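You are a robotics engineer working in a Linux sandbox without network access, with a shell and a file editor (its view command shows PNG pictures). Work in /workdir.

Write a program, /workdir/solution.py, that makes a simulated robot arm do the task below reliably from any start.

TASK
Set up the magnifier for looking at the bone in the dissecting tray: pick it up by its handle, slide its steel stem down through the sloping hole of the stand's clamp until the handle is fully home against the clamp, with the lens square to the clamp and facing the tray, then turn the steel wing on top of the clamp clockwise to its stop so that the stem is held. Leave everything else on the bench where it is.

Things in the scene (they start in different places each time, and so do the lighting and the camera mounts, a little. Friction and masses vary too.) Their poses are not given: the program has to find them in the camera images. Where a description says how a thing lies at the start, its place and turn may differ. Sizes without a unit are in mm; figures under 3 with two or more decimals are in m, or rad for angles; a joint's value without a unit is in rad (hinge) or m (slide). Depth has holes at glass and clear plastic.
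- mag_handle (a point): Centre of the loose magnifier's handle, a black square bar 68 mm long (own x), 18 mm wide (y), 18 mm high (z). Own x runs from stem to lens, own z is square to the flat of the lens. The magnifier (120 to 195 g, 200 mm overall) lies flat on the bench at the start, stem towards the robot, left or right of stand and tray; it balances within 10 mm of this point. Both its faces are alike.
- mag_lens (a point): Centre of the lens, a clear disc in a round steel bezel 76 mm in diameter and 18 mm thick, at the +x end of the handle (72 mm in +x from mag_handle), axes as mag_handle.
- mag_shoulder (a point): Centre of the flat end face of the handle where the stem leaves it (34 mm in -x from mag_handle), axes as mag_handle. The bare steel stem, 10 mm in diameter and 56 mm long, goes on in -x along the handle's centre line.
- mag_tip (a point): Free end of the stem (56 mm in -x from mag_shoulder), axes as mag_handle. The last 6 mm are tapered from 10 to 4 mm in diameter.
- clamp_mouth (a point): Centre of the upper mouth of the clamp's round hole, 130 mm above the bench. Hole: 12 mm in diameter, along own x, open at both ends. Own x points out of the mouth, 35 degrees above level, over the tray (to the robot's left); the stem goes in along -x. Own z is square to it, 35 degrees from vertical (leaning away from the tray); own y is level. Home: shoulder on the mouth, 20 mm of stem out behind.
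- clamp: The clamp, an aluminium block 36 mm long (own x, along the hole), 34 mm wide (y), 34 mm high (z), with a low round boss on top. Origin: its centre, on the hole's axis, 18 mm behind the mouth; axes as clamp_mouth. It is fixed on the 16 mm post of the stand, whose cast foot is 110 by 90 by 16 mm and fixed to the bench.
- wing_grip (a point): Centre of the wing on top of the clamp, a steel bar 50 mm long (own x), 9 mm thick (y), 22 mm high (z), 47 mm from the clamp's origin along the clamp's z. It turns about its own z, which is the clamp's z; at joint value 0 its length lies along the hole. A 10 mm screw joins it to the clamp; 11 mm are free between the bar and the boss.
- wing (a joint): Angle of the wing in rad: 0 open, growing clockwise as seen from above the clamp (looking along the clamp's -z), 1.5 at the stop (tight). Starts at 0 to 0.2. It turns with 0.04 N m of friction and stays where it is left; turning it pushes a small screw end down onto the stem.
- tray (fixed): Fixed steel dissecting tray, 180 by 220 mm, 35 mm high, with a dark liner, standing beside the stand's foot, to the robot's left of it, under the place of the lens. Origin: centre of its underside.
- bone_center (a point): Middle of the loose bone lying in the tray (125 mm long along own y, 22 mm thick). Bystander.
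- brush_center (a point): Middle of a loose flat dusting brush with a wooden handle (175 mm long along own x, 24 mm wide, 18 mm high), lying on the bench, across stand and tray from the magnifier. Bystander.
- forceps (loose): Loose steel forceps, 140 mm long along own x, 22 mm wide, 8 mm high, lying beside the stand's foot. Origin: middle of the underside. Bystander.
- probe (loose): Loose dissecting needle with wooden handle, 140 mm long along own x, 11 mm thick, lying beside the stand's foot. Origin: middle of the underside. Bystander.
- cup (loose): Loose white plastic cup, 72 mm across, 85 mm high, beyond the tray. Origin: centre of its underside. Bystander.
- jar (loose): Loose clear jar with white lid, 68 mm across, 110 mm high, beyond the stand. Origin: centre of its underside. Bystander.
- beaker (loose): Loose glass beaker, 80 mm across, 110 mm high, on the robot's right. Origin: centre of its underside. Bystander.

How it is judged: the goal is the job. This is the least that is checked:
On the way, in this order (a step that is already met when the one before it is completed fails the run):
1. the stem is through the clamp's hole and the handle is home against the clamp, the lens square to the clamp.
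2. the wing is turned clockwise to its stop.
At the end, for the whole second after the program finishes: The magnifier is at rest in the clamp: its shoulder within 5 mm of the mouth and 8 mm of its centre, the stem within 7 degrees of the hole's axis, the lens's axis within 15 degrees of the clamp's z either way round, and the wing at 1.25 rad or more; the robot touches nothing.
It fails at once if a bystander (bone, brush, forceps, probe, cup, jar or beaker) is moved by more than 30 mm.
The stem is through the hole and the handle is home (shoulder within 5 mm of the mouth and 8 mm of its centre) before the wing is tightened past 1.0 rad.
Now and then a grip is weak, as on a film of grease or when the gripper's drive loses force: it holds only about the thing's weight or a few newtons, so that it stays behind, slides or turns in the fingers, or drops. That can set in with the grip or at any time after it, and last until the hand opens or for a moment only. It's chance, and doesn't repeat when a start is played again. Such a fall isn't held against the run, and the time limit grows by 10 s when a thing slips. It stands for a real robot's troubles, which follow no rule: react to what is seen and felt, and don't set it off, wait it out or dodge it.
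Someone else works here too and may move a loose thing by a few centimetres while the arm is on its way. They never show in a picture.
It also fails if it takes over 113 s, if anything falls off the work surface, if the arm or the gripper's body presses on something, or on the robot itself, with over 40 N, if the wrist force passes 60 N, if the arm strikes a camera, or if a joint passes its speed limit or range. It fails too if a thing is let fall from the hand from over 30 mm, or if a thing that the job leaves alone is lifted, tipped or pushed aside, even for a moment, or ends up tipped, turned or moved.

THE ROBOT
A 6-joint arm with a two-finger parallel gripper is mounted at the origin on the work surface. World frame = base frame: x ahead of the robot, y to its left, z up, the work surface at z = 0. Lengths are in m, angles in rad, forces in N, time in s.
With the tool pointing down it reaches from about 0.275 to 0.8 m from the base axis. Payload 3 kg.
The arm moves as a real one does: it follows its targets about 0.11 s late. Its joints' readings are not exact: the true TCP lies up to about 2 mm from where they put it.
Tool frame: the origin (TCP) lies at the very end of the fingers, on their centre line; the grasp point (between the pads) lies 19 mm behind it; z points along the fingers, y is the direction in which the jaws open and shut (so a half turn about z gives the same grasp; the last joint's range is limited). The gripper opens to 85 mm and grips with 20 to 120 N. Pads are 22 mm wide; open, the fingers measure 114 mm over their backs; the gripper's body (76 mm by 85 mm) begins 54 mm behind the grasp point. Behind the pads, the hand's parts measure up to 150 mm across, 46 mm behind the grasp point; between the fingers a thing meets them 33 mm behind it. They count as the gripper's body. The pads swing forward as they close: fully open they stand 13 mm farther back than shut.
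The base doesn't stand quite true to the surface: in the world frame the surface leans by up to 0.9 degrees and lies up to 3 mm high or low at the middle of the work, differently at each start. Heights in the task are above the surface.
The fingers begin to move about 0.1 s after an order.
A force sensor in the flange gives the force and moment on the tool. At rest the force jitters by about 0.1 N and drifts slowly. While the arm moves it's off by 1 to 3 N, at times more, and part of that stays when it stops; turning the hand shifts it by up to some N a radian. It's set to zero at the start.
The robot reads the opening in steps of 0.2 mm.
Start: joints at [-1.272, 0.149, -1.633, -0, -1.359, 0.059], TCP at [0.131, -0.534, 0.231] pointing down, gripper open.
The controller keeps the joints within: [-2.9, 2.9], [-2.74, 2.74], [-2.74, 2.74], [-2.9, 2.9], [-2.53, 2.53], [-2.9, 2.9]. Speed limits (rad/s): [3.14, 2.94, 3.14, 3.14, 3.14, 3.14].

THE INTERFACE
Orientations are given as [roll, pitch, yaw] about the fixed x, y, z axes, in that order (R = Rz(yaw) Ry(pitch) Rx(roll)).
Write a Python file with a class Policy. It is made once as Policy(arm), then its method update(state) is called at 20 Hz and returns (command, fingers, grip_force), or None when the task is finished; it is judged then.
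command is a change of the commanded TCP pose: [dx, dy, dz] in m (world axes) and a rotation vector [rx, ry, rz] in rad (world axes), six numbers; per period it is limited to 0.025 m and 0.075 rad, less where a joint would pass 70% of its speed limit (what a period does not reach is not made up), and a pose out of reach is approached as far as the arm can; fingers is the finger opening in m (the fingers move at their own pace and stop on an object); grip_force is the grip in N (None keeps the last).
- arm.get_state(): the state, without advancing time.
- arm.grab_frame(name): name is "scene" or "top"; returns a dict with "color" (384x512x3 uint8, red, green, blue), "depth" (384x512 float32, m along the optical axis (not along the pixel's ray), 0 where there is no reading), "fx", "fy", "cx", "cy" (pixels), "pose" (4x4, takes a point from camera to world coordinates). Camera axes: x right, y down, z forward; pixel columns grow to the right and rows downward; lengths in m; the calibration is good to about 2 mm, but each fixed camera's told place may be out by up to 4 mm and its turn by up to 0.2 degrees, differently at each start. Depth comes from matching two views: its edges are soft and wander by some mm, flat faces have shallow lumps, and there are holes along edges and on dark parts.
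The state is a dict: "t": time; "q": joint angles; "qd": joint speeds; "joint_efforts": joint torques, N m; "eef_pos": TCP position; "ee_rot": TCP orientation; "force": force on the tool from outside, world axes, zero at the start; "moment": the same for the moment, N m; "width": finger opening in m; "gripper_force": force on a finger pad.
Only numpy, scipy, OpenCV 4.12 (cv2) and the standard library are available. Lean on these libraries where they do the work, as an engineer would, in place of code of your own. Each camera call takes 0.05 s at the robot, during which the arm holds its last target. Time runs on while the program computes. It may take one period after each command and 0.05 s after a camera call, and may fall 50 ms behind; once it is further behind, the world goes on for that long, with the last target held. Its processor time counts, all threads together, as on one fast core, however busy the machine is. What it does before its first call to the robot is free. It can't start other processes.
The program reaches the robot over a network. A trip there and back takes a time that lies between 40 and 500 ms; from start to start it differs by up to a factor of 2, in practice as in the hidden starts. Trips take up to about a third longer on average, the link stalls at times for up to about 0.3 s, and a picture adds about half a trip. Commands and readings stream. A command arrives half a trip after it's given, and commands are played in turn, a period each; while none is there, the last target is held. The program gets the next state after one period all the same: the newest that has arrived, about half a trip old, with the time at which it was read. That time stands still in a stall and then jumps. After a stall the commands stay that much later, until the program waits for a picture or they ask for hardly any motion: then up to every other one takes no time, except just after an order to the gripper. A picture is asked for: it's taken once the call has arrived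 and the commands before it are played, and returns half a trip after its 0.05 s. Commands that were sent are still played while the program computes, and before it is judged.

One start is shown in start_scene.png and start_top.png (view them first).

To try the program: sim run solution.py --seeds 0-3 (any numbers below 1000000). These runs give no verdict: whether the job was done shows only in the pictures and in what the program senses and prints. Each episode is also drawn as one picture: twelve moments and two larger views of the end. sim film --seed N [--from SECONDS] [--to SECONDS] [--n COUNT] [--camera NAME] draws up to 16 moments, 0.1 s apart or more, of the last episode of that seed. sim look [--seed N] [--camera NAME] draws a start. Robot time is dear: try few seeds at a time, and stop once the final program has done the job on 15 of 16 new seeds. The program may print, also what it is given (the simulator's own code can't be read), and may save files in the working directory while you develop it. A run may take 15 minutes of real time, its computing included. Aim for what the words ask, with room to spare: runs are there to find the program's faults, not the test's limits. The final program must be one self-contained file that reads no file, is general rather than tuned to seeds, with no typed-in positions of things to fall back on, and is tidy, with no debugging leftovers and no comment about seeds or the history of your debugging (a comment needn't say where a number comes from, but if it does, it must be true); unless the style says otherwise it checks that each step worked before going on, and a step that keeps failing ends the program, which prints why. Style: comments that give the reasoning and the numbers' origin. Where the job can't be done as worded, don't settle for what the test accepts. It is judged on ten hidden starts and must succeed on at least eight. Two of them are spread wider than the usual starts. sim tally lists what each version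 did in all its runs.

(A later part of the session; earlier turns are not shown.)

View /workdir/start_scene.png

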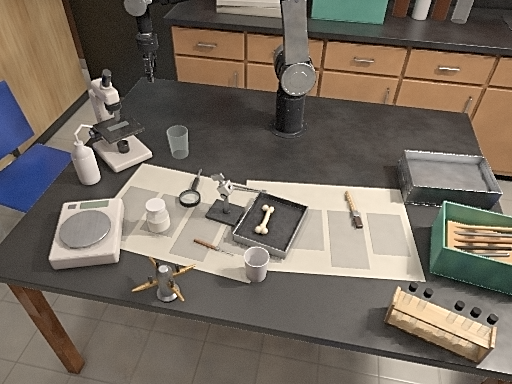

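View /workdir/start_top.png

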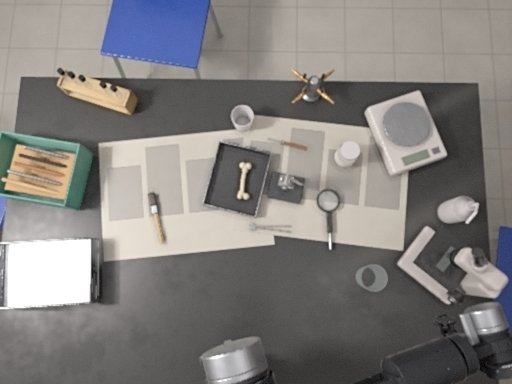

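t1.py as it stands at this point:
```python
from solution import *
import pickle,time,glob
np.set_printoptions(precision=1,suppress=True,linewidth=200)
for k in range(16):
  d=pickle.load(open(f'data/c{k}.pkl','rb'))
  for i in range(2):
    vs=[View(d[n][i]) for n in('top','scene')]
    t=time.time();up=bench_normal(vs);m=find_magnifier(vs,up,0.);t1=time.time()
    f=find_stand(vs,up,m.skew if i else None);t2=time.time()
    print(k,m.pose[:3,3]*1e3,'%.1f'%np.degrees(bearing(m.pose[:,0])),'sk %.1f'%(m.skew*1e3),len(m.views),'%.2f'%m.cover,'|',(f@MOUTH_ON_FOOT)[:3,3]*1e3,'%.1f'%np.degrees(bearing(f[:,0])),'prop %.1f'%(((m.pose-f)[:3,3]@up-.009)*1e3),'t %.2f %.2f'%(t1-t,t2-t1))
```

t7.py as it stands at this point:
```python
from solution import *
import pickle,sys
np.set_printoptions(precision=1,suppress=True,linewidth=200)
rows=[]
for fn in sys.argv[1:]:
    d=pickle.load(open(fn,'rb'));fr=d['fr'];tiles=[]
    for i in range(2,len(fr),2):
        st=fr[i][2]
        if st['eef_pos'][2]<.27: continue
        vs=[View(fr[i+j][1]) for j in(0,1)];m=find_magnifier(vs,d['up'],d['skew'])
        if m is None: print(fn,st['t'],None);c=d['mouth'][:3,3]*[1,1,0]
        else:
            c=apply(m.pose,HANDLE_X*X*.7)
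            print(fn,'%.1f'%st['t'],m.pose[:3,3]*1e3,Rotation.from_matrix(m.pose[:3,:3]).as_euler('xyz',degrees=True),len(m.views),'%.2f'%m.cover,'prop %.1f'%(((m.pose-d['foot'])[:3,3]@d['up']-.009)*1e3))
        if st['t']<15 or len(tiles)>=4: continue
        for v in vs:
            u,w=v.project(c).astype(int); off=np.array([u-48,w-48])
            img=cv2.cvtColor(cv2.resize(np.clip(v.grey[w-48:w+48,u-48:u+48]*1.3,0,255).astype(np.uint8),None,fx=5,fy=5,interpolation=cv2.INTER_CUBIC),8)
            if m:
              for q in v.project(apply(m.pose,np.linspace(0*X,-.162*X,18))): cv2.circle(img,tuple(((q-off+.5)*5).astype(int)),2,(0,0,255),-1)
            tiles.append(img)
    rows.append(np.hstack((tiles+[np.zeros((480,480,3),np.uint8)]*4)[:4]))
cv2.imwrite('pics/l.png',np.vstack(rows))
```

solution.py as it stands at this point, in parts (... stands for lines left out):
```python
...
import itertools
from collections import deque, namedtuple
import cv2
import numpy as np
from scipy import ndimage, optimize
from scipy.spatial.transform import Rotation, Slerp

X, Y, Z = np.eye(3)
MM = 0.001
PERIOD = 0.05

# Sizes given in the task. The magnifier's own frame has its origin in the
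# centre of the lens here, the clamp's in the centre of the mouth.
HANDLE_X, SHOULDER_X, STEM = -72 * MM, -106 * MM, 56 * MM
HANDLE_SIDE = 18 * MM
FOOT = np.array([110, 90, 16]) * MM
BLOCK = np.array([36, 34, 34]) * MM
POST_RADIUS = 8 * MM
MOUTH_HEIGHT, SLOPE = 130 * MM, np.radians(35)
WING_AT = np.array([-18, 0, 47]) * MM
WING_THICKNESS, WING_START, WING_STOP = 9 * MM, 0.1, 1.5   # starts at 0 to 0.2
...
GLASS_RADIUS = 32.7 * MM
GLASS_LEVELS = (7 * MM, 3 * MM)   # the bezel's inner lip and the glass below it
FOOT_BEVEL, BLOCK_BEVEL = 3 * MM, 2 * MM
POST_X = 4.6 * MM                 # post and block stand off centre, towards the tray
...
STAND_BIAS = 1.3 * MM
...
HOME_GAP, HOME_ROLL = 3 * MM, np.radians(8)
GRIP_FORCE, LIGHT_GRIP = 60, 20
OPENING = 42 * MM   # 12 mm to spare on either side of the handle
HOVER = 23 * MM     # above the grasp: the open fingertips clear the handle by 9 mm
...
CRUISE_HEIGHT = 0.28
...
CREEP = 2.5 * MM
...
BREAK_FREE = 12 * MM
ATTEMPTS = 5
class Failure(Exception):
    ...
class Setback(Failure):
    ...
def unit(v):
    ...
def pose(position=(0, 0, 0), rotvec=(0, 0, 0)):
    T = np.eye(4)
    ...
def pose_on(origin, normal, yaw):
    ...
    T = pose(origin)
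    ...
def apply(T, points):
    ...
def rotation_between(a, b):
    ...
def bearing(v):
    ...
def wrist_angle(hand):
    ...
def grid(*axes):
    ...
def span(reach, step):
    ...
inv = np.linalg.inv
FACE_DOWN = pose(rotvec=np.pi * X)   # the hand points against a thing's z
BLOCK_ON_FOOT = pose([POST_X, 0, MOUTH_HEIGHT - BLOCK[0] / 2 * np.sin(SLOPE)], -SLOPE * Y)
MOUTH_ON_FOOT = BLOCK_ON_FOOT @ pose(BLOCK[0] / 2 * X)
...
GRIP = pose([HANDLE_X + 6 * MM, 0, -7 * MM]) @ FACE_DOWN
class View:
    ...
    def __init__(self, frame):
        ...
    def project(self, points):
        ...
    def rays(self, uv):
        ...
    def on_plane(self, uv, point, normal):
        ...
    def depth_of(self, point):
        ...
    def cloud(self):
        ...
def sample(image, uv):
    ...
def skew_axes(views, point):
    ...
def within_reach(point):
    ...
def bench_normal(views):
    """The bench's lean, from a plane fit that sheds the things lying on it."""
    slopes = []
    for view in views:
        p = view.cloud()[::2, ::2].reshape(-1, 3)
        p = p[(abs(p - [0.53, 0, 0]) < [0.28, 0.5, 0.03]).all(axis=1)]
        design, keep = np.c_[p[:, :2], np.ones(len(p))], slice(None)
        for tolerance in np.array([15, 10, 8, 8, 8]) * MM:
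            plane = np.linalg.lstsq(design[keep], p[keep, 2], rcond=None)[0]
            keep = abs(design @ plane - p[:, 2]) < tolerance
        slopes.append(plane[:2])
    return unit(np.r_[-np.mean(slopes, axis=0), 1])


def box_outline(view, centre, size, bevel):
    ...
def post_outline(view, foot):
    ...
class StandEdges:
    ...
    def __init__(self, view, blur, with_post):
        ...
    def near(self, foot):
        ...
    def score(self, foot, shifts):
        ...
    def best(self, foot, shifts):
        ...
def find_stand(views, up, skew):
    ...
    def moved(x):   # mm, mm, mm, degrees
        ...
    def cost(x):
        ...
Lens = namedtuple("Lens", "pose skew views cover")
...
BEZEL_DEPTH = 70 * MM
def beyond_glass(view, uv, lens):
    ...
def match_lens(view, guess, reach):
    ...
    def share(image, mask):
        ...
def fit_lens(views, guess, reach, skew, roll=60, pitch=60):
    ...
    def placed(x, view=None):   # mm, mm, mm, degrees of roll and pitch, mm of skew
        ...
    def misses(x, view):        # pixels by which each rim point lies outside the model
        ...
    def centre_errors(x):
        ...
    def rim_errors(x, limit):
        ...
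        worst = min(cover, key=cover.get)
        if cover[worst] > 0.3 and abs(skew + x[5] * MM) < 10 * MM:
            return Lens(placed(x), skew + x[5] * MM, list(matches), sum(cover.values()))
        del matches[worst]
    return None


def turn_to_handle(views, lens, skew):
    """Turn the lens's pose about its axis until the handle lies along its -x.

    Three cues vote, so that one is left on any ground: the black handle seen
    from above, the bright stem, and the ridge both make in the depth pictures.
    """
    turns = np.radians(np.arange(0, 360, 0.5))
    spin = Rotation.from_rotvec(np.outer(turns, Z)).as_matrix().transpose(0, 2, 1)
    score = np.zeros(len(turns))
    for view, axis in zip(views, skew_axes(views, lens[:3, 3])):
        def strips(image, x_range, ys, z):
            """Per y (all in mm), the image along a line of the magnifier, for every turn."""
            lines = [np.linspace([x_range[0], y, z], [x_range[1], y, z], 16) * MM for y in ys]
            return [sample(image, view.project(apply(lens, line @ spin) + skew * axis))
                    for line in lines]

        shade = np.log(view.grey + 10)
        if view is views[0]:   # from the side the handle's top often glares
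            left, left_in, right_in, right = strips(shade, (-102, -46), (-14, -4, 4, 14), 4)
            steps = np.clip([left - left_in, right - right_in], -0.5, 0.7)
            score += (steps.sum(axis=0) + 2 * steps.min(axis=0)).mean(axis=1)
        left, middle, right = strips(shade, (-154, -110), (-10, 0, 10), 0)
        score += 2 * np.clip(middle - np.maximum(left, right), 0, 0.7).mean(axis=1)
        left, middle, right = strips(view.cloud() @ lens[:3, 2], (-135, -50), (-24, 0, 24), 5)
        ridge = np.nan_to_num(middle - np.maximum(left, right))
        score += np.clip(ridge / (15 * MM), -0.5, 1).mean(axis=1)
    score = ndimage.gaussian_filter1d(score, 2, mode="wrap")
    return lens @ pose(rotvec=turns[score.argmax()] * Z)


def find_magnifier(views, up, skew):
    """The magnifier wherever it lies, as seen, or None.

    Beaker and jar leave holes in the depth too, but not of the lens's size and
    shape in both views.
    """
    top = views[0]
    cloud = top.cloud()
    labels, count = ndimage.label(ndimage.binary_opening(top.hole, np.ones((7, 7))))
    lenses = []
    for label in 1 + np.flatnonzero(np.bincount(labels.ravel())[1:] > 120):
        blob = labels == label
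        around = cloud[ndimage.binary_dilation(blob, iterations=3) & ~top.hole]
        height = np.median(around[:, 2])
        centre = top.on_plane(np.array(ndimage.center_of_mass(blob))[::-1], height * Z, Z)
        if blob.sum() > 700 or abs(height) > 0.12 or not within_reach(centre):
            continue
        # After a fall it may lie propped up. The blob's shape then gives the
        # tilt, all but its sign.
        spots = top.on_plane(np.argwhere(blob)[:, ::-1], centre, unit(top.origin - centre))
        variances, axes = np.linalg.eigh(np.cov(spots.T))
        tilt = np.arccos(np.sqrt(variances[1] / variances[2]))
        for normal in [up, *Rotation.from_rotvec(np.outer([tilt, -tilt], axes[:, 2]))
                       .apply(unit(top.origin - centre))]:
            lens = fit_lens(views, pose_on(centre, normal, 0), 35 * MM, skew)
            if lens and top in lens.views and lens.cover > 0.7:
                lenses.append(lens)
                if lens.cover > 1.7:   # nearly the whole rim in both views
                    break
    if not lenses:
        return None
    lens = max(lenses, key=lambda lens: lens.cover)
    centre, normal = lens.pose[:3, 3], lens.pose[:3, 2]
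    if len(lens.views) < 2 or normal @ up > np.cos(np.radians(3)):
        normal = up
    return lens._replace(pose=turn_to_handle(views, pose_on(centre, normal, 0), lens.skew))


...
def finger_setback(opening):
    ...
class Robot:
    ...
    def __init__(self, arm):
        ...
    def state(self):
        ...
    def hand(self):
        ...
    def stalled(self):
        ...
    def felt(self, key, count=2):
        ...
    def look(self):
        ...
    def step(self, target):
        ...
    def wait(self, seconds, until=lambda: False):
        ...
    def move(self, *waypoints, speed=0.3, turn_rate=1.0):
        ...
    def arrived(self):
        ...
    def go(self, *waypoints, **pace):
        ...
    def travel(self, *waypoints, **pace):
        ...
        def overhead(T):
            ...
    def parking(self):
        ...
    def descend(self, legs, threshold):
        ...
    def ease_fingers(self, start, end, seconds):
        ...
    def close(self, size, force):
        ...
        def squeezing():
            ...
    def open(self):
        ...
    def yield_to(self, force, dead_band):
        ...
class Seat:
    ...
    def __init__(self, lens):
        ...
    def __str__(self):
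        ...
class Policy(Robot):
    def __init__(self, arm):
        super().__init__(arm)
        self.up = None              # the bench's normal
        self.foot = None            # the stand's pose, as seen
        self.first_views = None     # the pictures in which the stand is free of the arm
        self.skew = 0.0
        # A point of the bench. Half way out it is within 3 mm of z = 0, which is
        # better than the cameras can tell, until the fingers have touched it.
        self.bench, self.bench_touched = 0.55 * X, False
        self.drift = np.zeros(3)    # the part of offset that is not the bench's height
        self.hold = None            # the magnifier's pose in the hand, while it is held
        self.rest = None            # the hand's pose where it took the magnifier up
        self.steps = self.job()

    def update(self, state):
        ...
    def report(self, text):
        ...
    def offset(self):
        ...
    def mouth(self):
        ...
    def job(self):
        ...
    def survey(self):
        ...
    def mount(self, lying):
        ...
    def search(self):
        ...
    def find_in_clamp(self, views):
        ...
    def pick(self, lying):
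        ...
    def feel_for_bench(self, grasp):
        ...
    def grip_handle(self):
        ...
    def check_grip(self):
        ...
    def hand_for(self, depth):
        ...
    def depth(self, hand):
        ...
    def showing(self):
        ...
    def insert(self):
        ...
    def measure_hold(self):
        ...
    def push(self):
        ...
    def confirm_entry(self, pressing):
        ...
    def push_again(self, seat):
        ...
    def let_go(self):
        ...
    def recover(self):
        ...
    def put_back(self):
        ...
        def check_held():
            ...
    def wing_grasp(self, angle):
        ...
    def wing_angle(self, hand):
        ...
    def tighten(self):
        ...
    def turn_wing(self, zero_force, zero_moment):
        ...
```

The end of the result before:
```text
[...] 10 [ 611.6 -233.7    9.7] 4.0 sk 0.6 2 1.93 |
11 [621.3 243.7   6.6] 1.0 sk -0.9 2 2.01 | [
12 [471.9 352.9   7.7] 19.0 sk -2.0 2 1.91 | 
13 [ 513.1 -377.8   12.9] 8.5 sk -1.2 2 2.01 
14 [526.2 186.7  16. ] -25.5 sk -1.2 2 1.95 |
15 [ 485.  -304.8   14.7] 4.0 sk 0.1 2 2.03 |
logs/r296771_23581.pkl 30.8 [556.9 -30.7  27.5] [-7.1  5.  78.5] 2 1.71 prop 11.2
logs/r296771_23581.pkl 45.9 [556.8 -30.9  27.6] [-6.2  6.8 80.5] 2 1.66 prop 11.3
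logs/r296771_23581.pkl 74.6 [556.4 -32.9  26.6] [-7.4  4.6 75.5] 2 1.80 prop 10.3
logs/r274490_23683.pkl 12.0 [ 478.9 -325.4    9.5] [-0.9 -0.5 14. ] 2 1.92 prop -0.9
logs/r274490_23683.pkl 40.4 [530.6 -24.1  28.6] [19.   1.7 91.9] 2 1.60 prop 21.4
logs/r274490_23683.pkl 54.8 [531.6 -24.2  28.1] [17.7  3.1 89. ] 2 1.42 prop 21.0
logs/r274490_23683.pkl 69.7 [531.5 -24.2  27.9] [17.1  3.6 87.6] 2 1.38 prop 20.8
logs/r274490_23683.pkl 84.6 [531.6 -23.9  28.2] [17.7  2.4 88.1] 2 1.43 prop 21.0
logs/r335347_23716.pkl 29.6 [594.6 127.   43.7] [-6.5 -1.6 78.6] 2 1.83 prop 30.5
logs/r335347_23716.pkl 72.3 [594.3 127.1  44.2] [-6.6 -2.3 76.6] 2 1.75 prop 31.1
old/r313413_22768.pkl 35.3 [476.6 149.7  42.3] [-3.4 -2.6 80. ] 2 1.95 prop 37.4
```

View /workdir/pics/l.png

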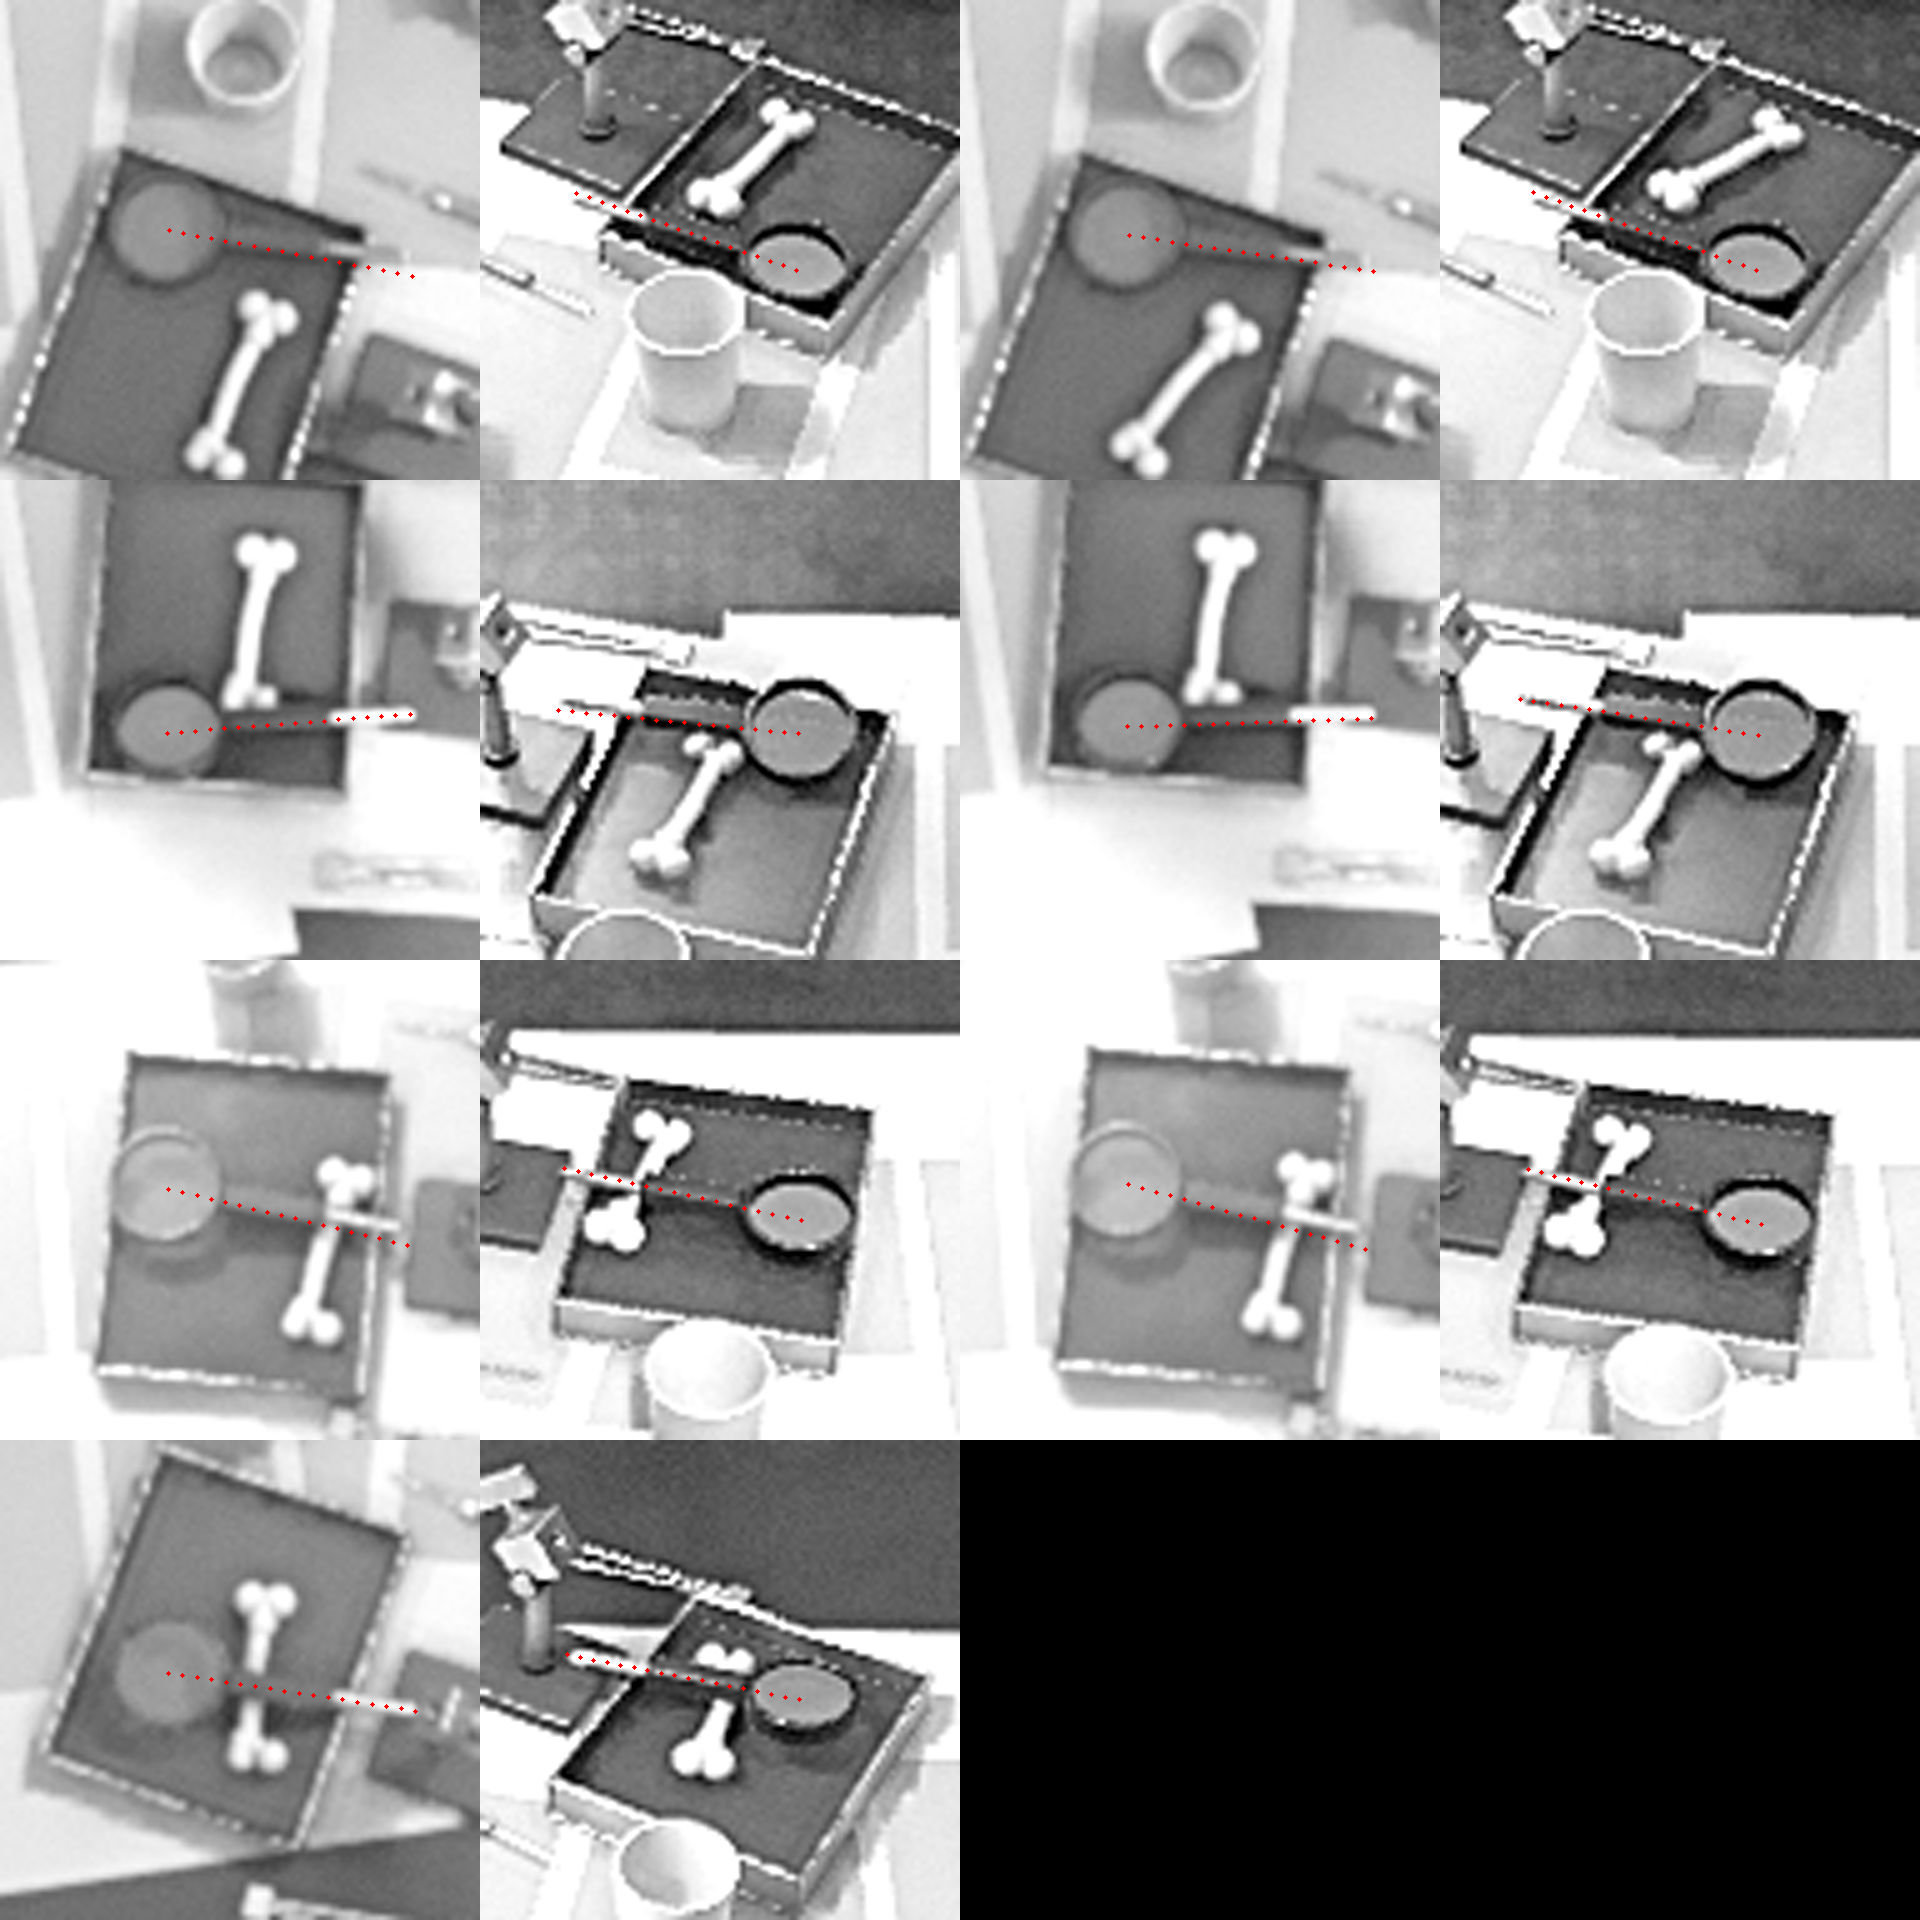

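```bash
cd /workdir; python3 - <<'E'
s=open('solution.py').read()
def rep(a,b):
    global s
    assert s.count(a)==1,(s.count(a),a)
    s=s.replace(a,b)
rep('''def turn_to_handle(views, lens, skew):
    """Turn the lens's pose about its axis until the handle lies along its -x.
''','''def turn_to_handle(views, lens, skew, yaws, pitches):
    """Turn the lens's pose by the yaw and pitch (degrees) that put the handle along its -x.
''')
rep('''    turns = np.radians(np.arange(0, 360, 0.5))
    spin = Rotation.from_rotvec(np.outer(turns, Z)).as_matrix().transpose(0, 2, 1)
    score = np.zeros(len(turns))
''','''    turns = Rotation.from_euler("ZY", grid(yaws, pitches), degrees=True)
    spin = turns.inv().as_matrix()
    score = np.zeros(len(turns))
''')
rep('''    score = ndimage.gaussian_filter1d(score, 2, mode="wrap")
    return lens @ pose(rotvec=turns[score.argmax()] * Z)
''','''    score = ndimage.gaussian_filter1d(score.reshape(len(yaws), -1), 2, axis=0)
    return lens @ pose(rotvec=turns[int(score.argmax())].as_rotvec())
''')
rep('''    if len(lens.views) < 2 or normal @ up > np.cos(np.radians(3)):
        normal = up
    return lens._replace(pose=turn_to_handle(views, pose_on(centre, normal, 0), lens.skew))
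''','''    # The bench is seen within 10 mm of its place, and a flat lens within 2 degrees.
    flat = len(lens.views) < 2 or (normal @ up > np.cos(np.radians(3))
                                   and (centre - MIDDLE) @ up < HANDLE_SIDE / 2 + 13 * MM)
    magnifier = pose_on(centre, up if flat else normal, 0)
    magnifier = turn_to_handle(views, magnifier, lens.skew, span(180, 0.5), [0])
    if not flat:   # the far end of the stem shows the pitch better than the lens does
        magnifier = turn_to_handle(views, magnifier, lens.skew, span(10, 0.5), span(9, 1))
    return lens._replace(pose=magnifier)
''')
rep("self.bench, self.bench_touched = 0.55 * X, False","self.bench, self.bench_touched = MIDDLE, False")
rep("PERIOD = 0.05\n","PERIOD = 0.05\nMIDDLE = 0.54 * X   # of the arm's reach, 0.275 to 0.8 m\n")
rep("abs(p - [0.53, 0, 0])","abs(p - MIDDLE)")
open('solution.py','w').write(s)
E
OMP_NUM_THREADS=1 python3 t1.py | awk 'NR%2==0' | cut -c1-145; python3 t7.py logs/r296771* logs/r274490* logs/r335347* old/r313413_22768.pkl
```

View /workdir/pics/l.png

```text
0 [497.5 386.3   1.8] 8.5 sk 1.6 2 2.00 | [538.8 -15.6 122.5] 90.4 prop -0.4 t 0.31 0.25
1 [ 530.1 -437.4    7.1] -26.0 sk -2.0 2 1.99 | [ 570.8 -128.9  132.3] 70.0 prop -0.8 t 0.28 0.26
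2 [ 569.6 -256.2    9.3] -21.0 sk -0.6 2 1.97 | [536.1 -51.4 132.8] 68.7 prop -0.9 t 0.27 0.25
3 [635.8 298.7   5.8] 28.5 sk -1.7 2 1.97 | [ 595.4 -220.9  124.2] 81.6 prop 1.7 t 0.26 0.17
4 [632.  327.4  15.5] 12.5 sk -2.7 2 1.99 | [446.4 -74.  131.2] 74.0 prop -0.5 t 0.33 0.19
5 [ 632.  -191.3    7.1] 17.0 sk 1.9 2 1.97 | [545.2 -25.3 126.5] 72.7 prop -0.9 t 0.36 0.19
6 [566.7 403.6   0.7] 31.0 sk 1.6 2 2.00 | [ 469.7 -224.2  123.9] 69.4 prop 1.0 t 0.26 0.26
7 [ 515.4 -232.     4.7] 20.0 sk 1.4 2 1.97 | [526.7  17.2 128.6] 75.8 prop 0.1 t 0.28 0.27
8 [604.4 210.3  -0.4] -13.5 sk -0.7 2 1.93 | [468.8 -91.7 122.3] 86.7 prop 0.0 t 0.27 0.18
9 [587.4 292.1   6. ] 23.5 sk -1.7 2 1.96 | [ 475.9 -186.6  126.3] 72.3 prop -1.8 t 0.34 0.25
10 [ 611.6 -233.7    9.7] 4.0 sk 0.6 2 1.93 | [478.9 -51.3 133.8] 77.7 prop -1.7 t 0.35 0.18
11 [621.3 243.7   6.6] 1.0 sk -0.9 2 2.01 | [601.  -63.9 129.2] 88.5 prop -0.4 t 0.30 0.19
12 [471.9 352.9   7.7] 19.0 sk -2.0 2 1.91 | [437.8 -22.  123.9] 69.9 prop 0.4 t 0.30 0.18
13 [ 513.1 -377.8   12.9] 8.5 sk -1.2 2 2.01 | [ 587.5 -169.8  133.6] 86.4 prop -1.5 t 0.30 0.25
14 [526.2 186.7  16. ] -25.5 sk -1.2 2 1.95 | [ 537.9 -140.7  137.4] 70.9 prop 0.6 t 0.30 0.26
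15 [ 485.  -304.8   14.7] 4.0 sk 0.1 2 2.03 | [626.4 -71.4 135.4] 73.8 prop 0.5 t 0.29 0.27
logs/r296771_23581.pkl 30.8 [556.9 -30.7  27.5] [-7.2  3.9 77.6] 2 1.71 prop 11.2
logs/r296771_23581.pkl 45.9 [556.8 -30.9  27.6] [-6.7  2.4 76.4] 2 1.66 prop 11.3
logs/r296771_23581.pkl 74.6 [556.4 -32.9  26.6] [-7.5  3.5 74.7] 2 1.80 prop 10.3
logs/r274490_23683.pkl 12.0 [ 478.9 -325.4    9.5] [-0.9 -0.5 14. ] 2 1.92 prop -0.9
logs/r274490_23683.pkl 40.4 [530.6 -24.1  28.6] [19.2  6.6 98.9] 2 1.60 prop 21.4
logs/r274490_23683.pkl 54.8 [531.6 -24.2  28.1] [17.8  5.2 89.2] 2 1.42 prop 21.0
logs/r274490_23683.pkl 69.7 [531.5 -24.2  27.9] [17.2  6.1 89.5] 2 1.38 prop 20.8
logs/r274490_23683.pkl 84.6 [531.6 -23.9  28.2] [17.8  5.4 88.5] 2 1.43 prop 21.0
logs/r335347_23716.pkl 29.6 [594.6 127.   43.7] [-6.4 -5.  75.4] 2 1.83 prop 30.5
logs/r335347_23716.pkl 72.3 [594.3 127.1  44.2] [-6.5 -4.6 74.8] 2 1.75 prop 31.1
old/r313413_22768.pkl 35.3 [476.6 149.7  42.3] [-3.1 -8.  73.8] 2 1.95 prop 37.4
```

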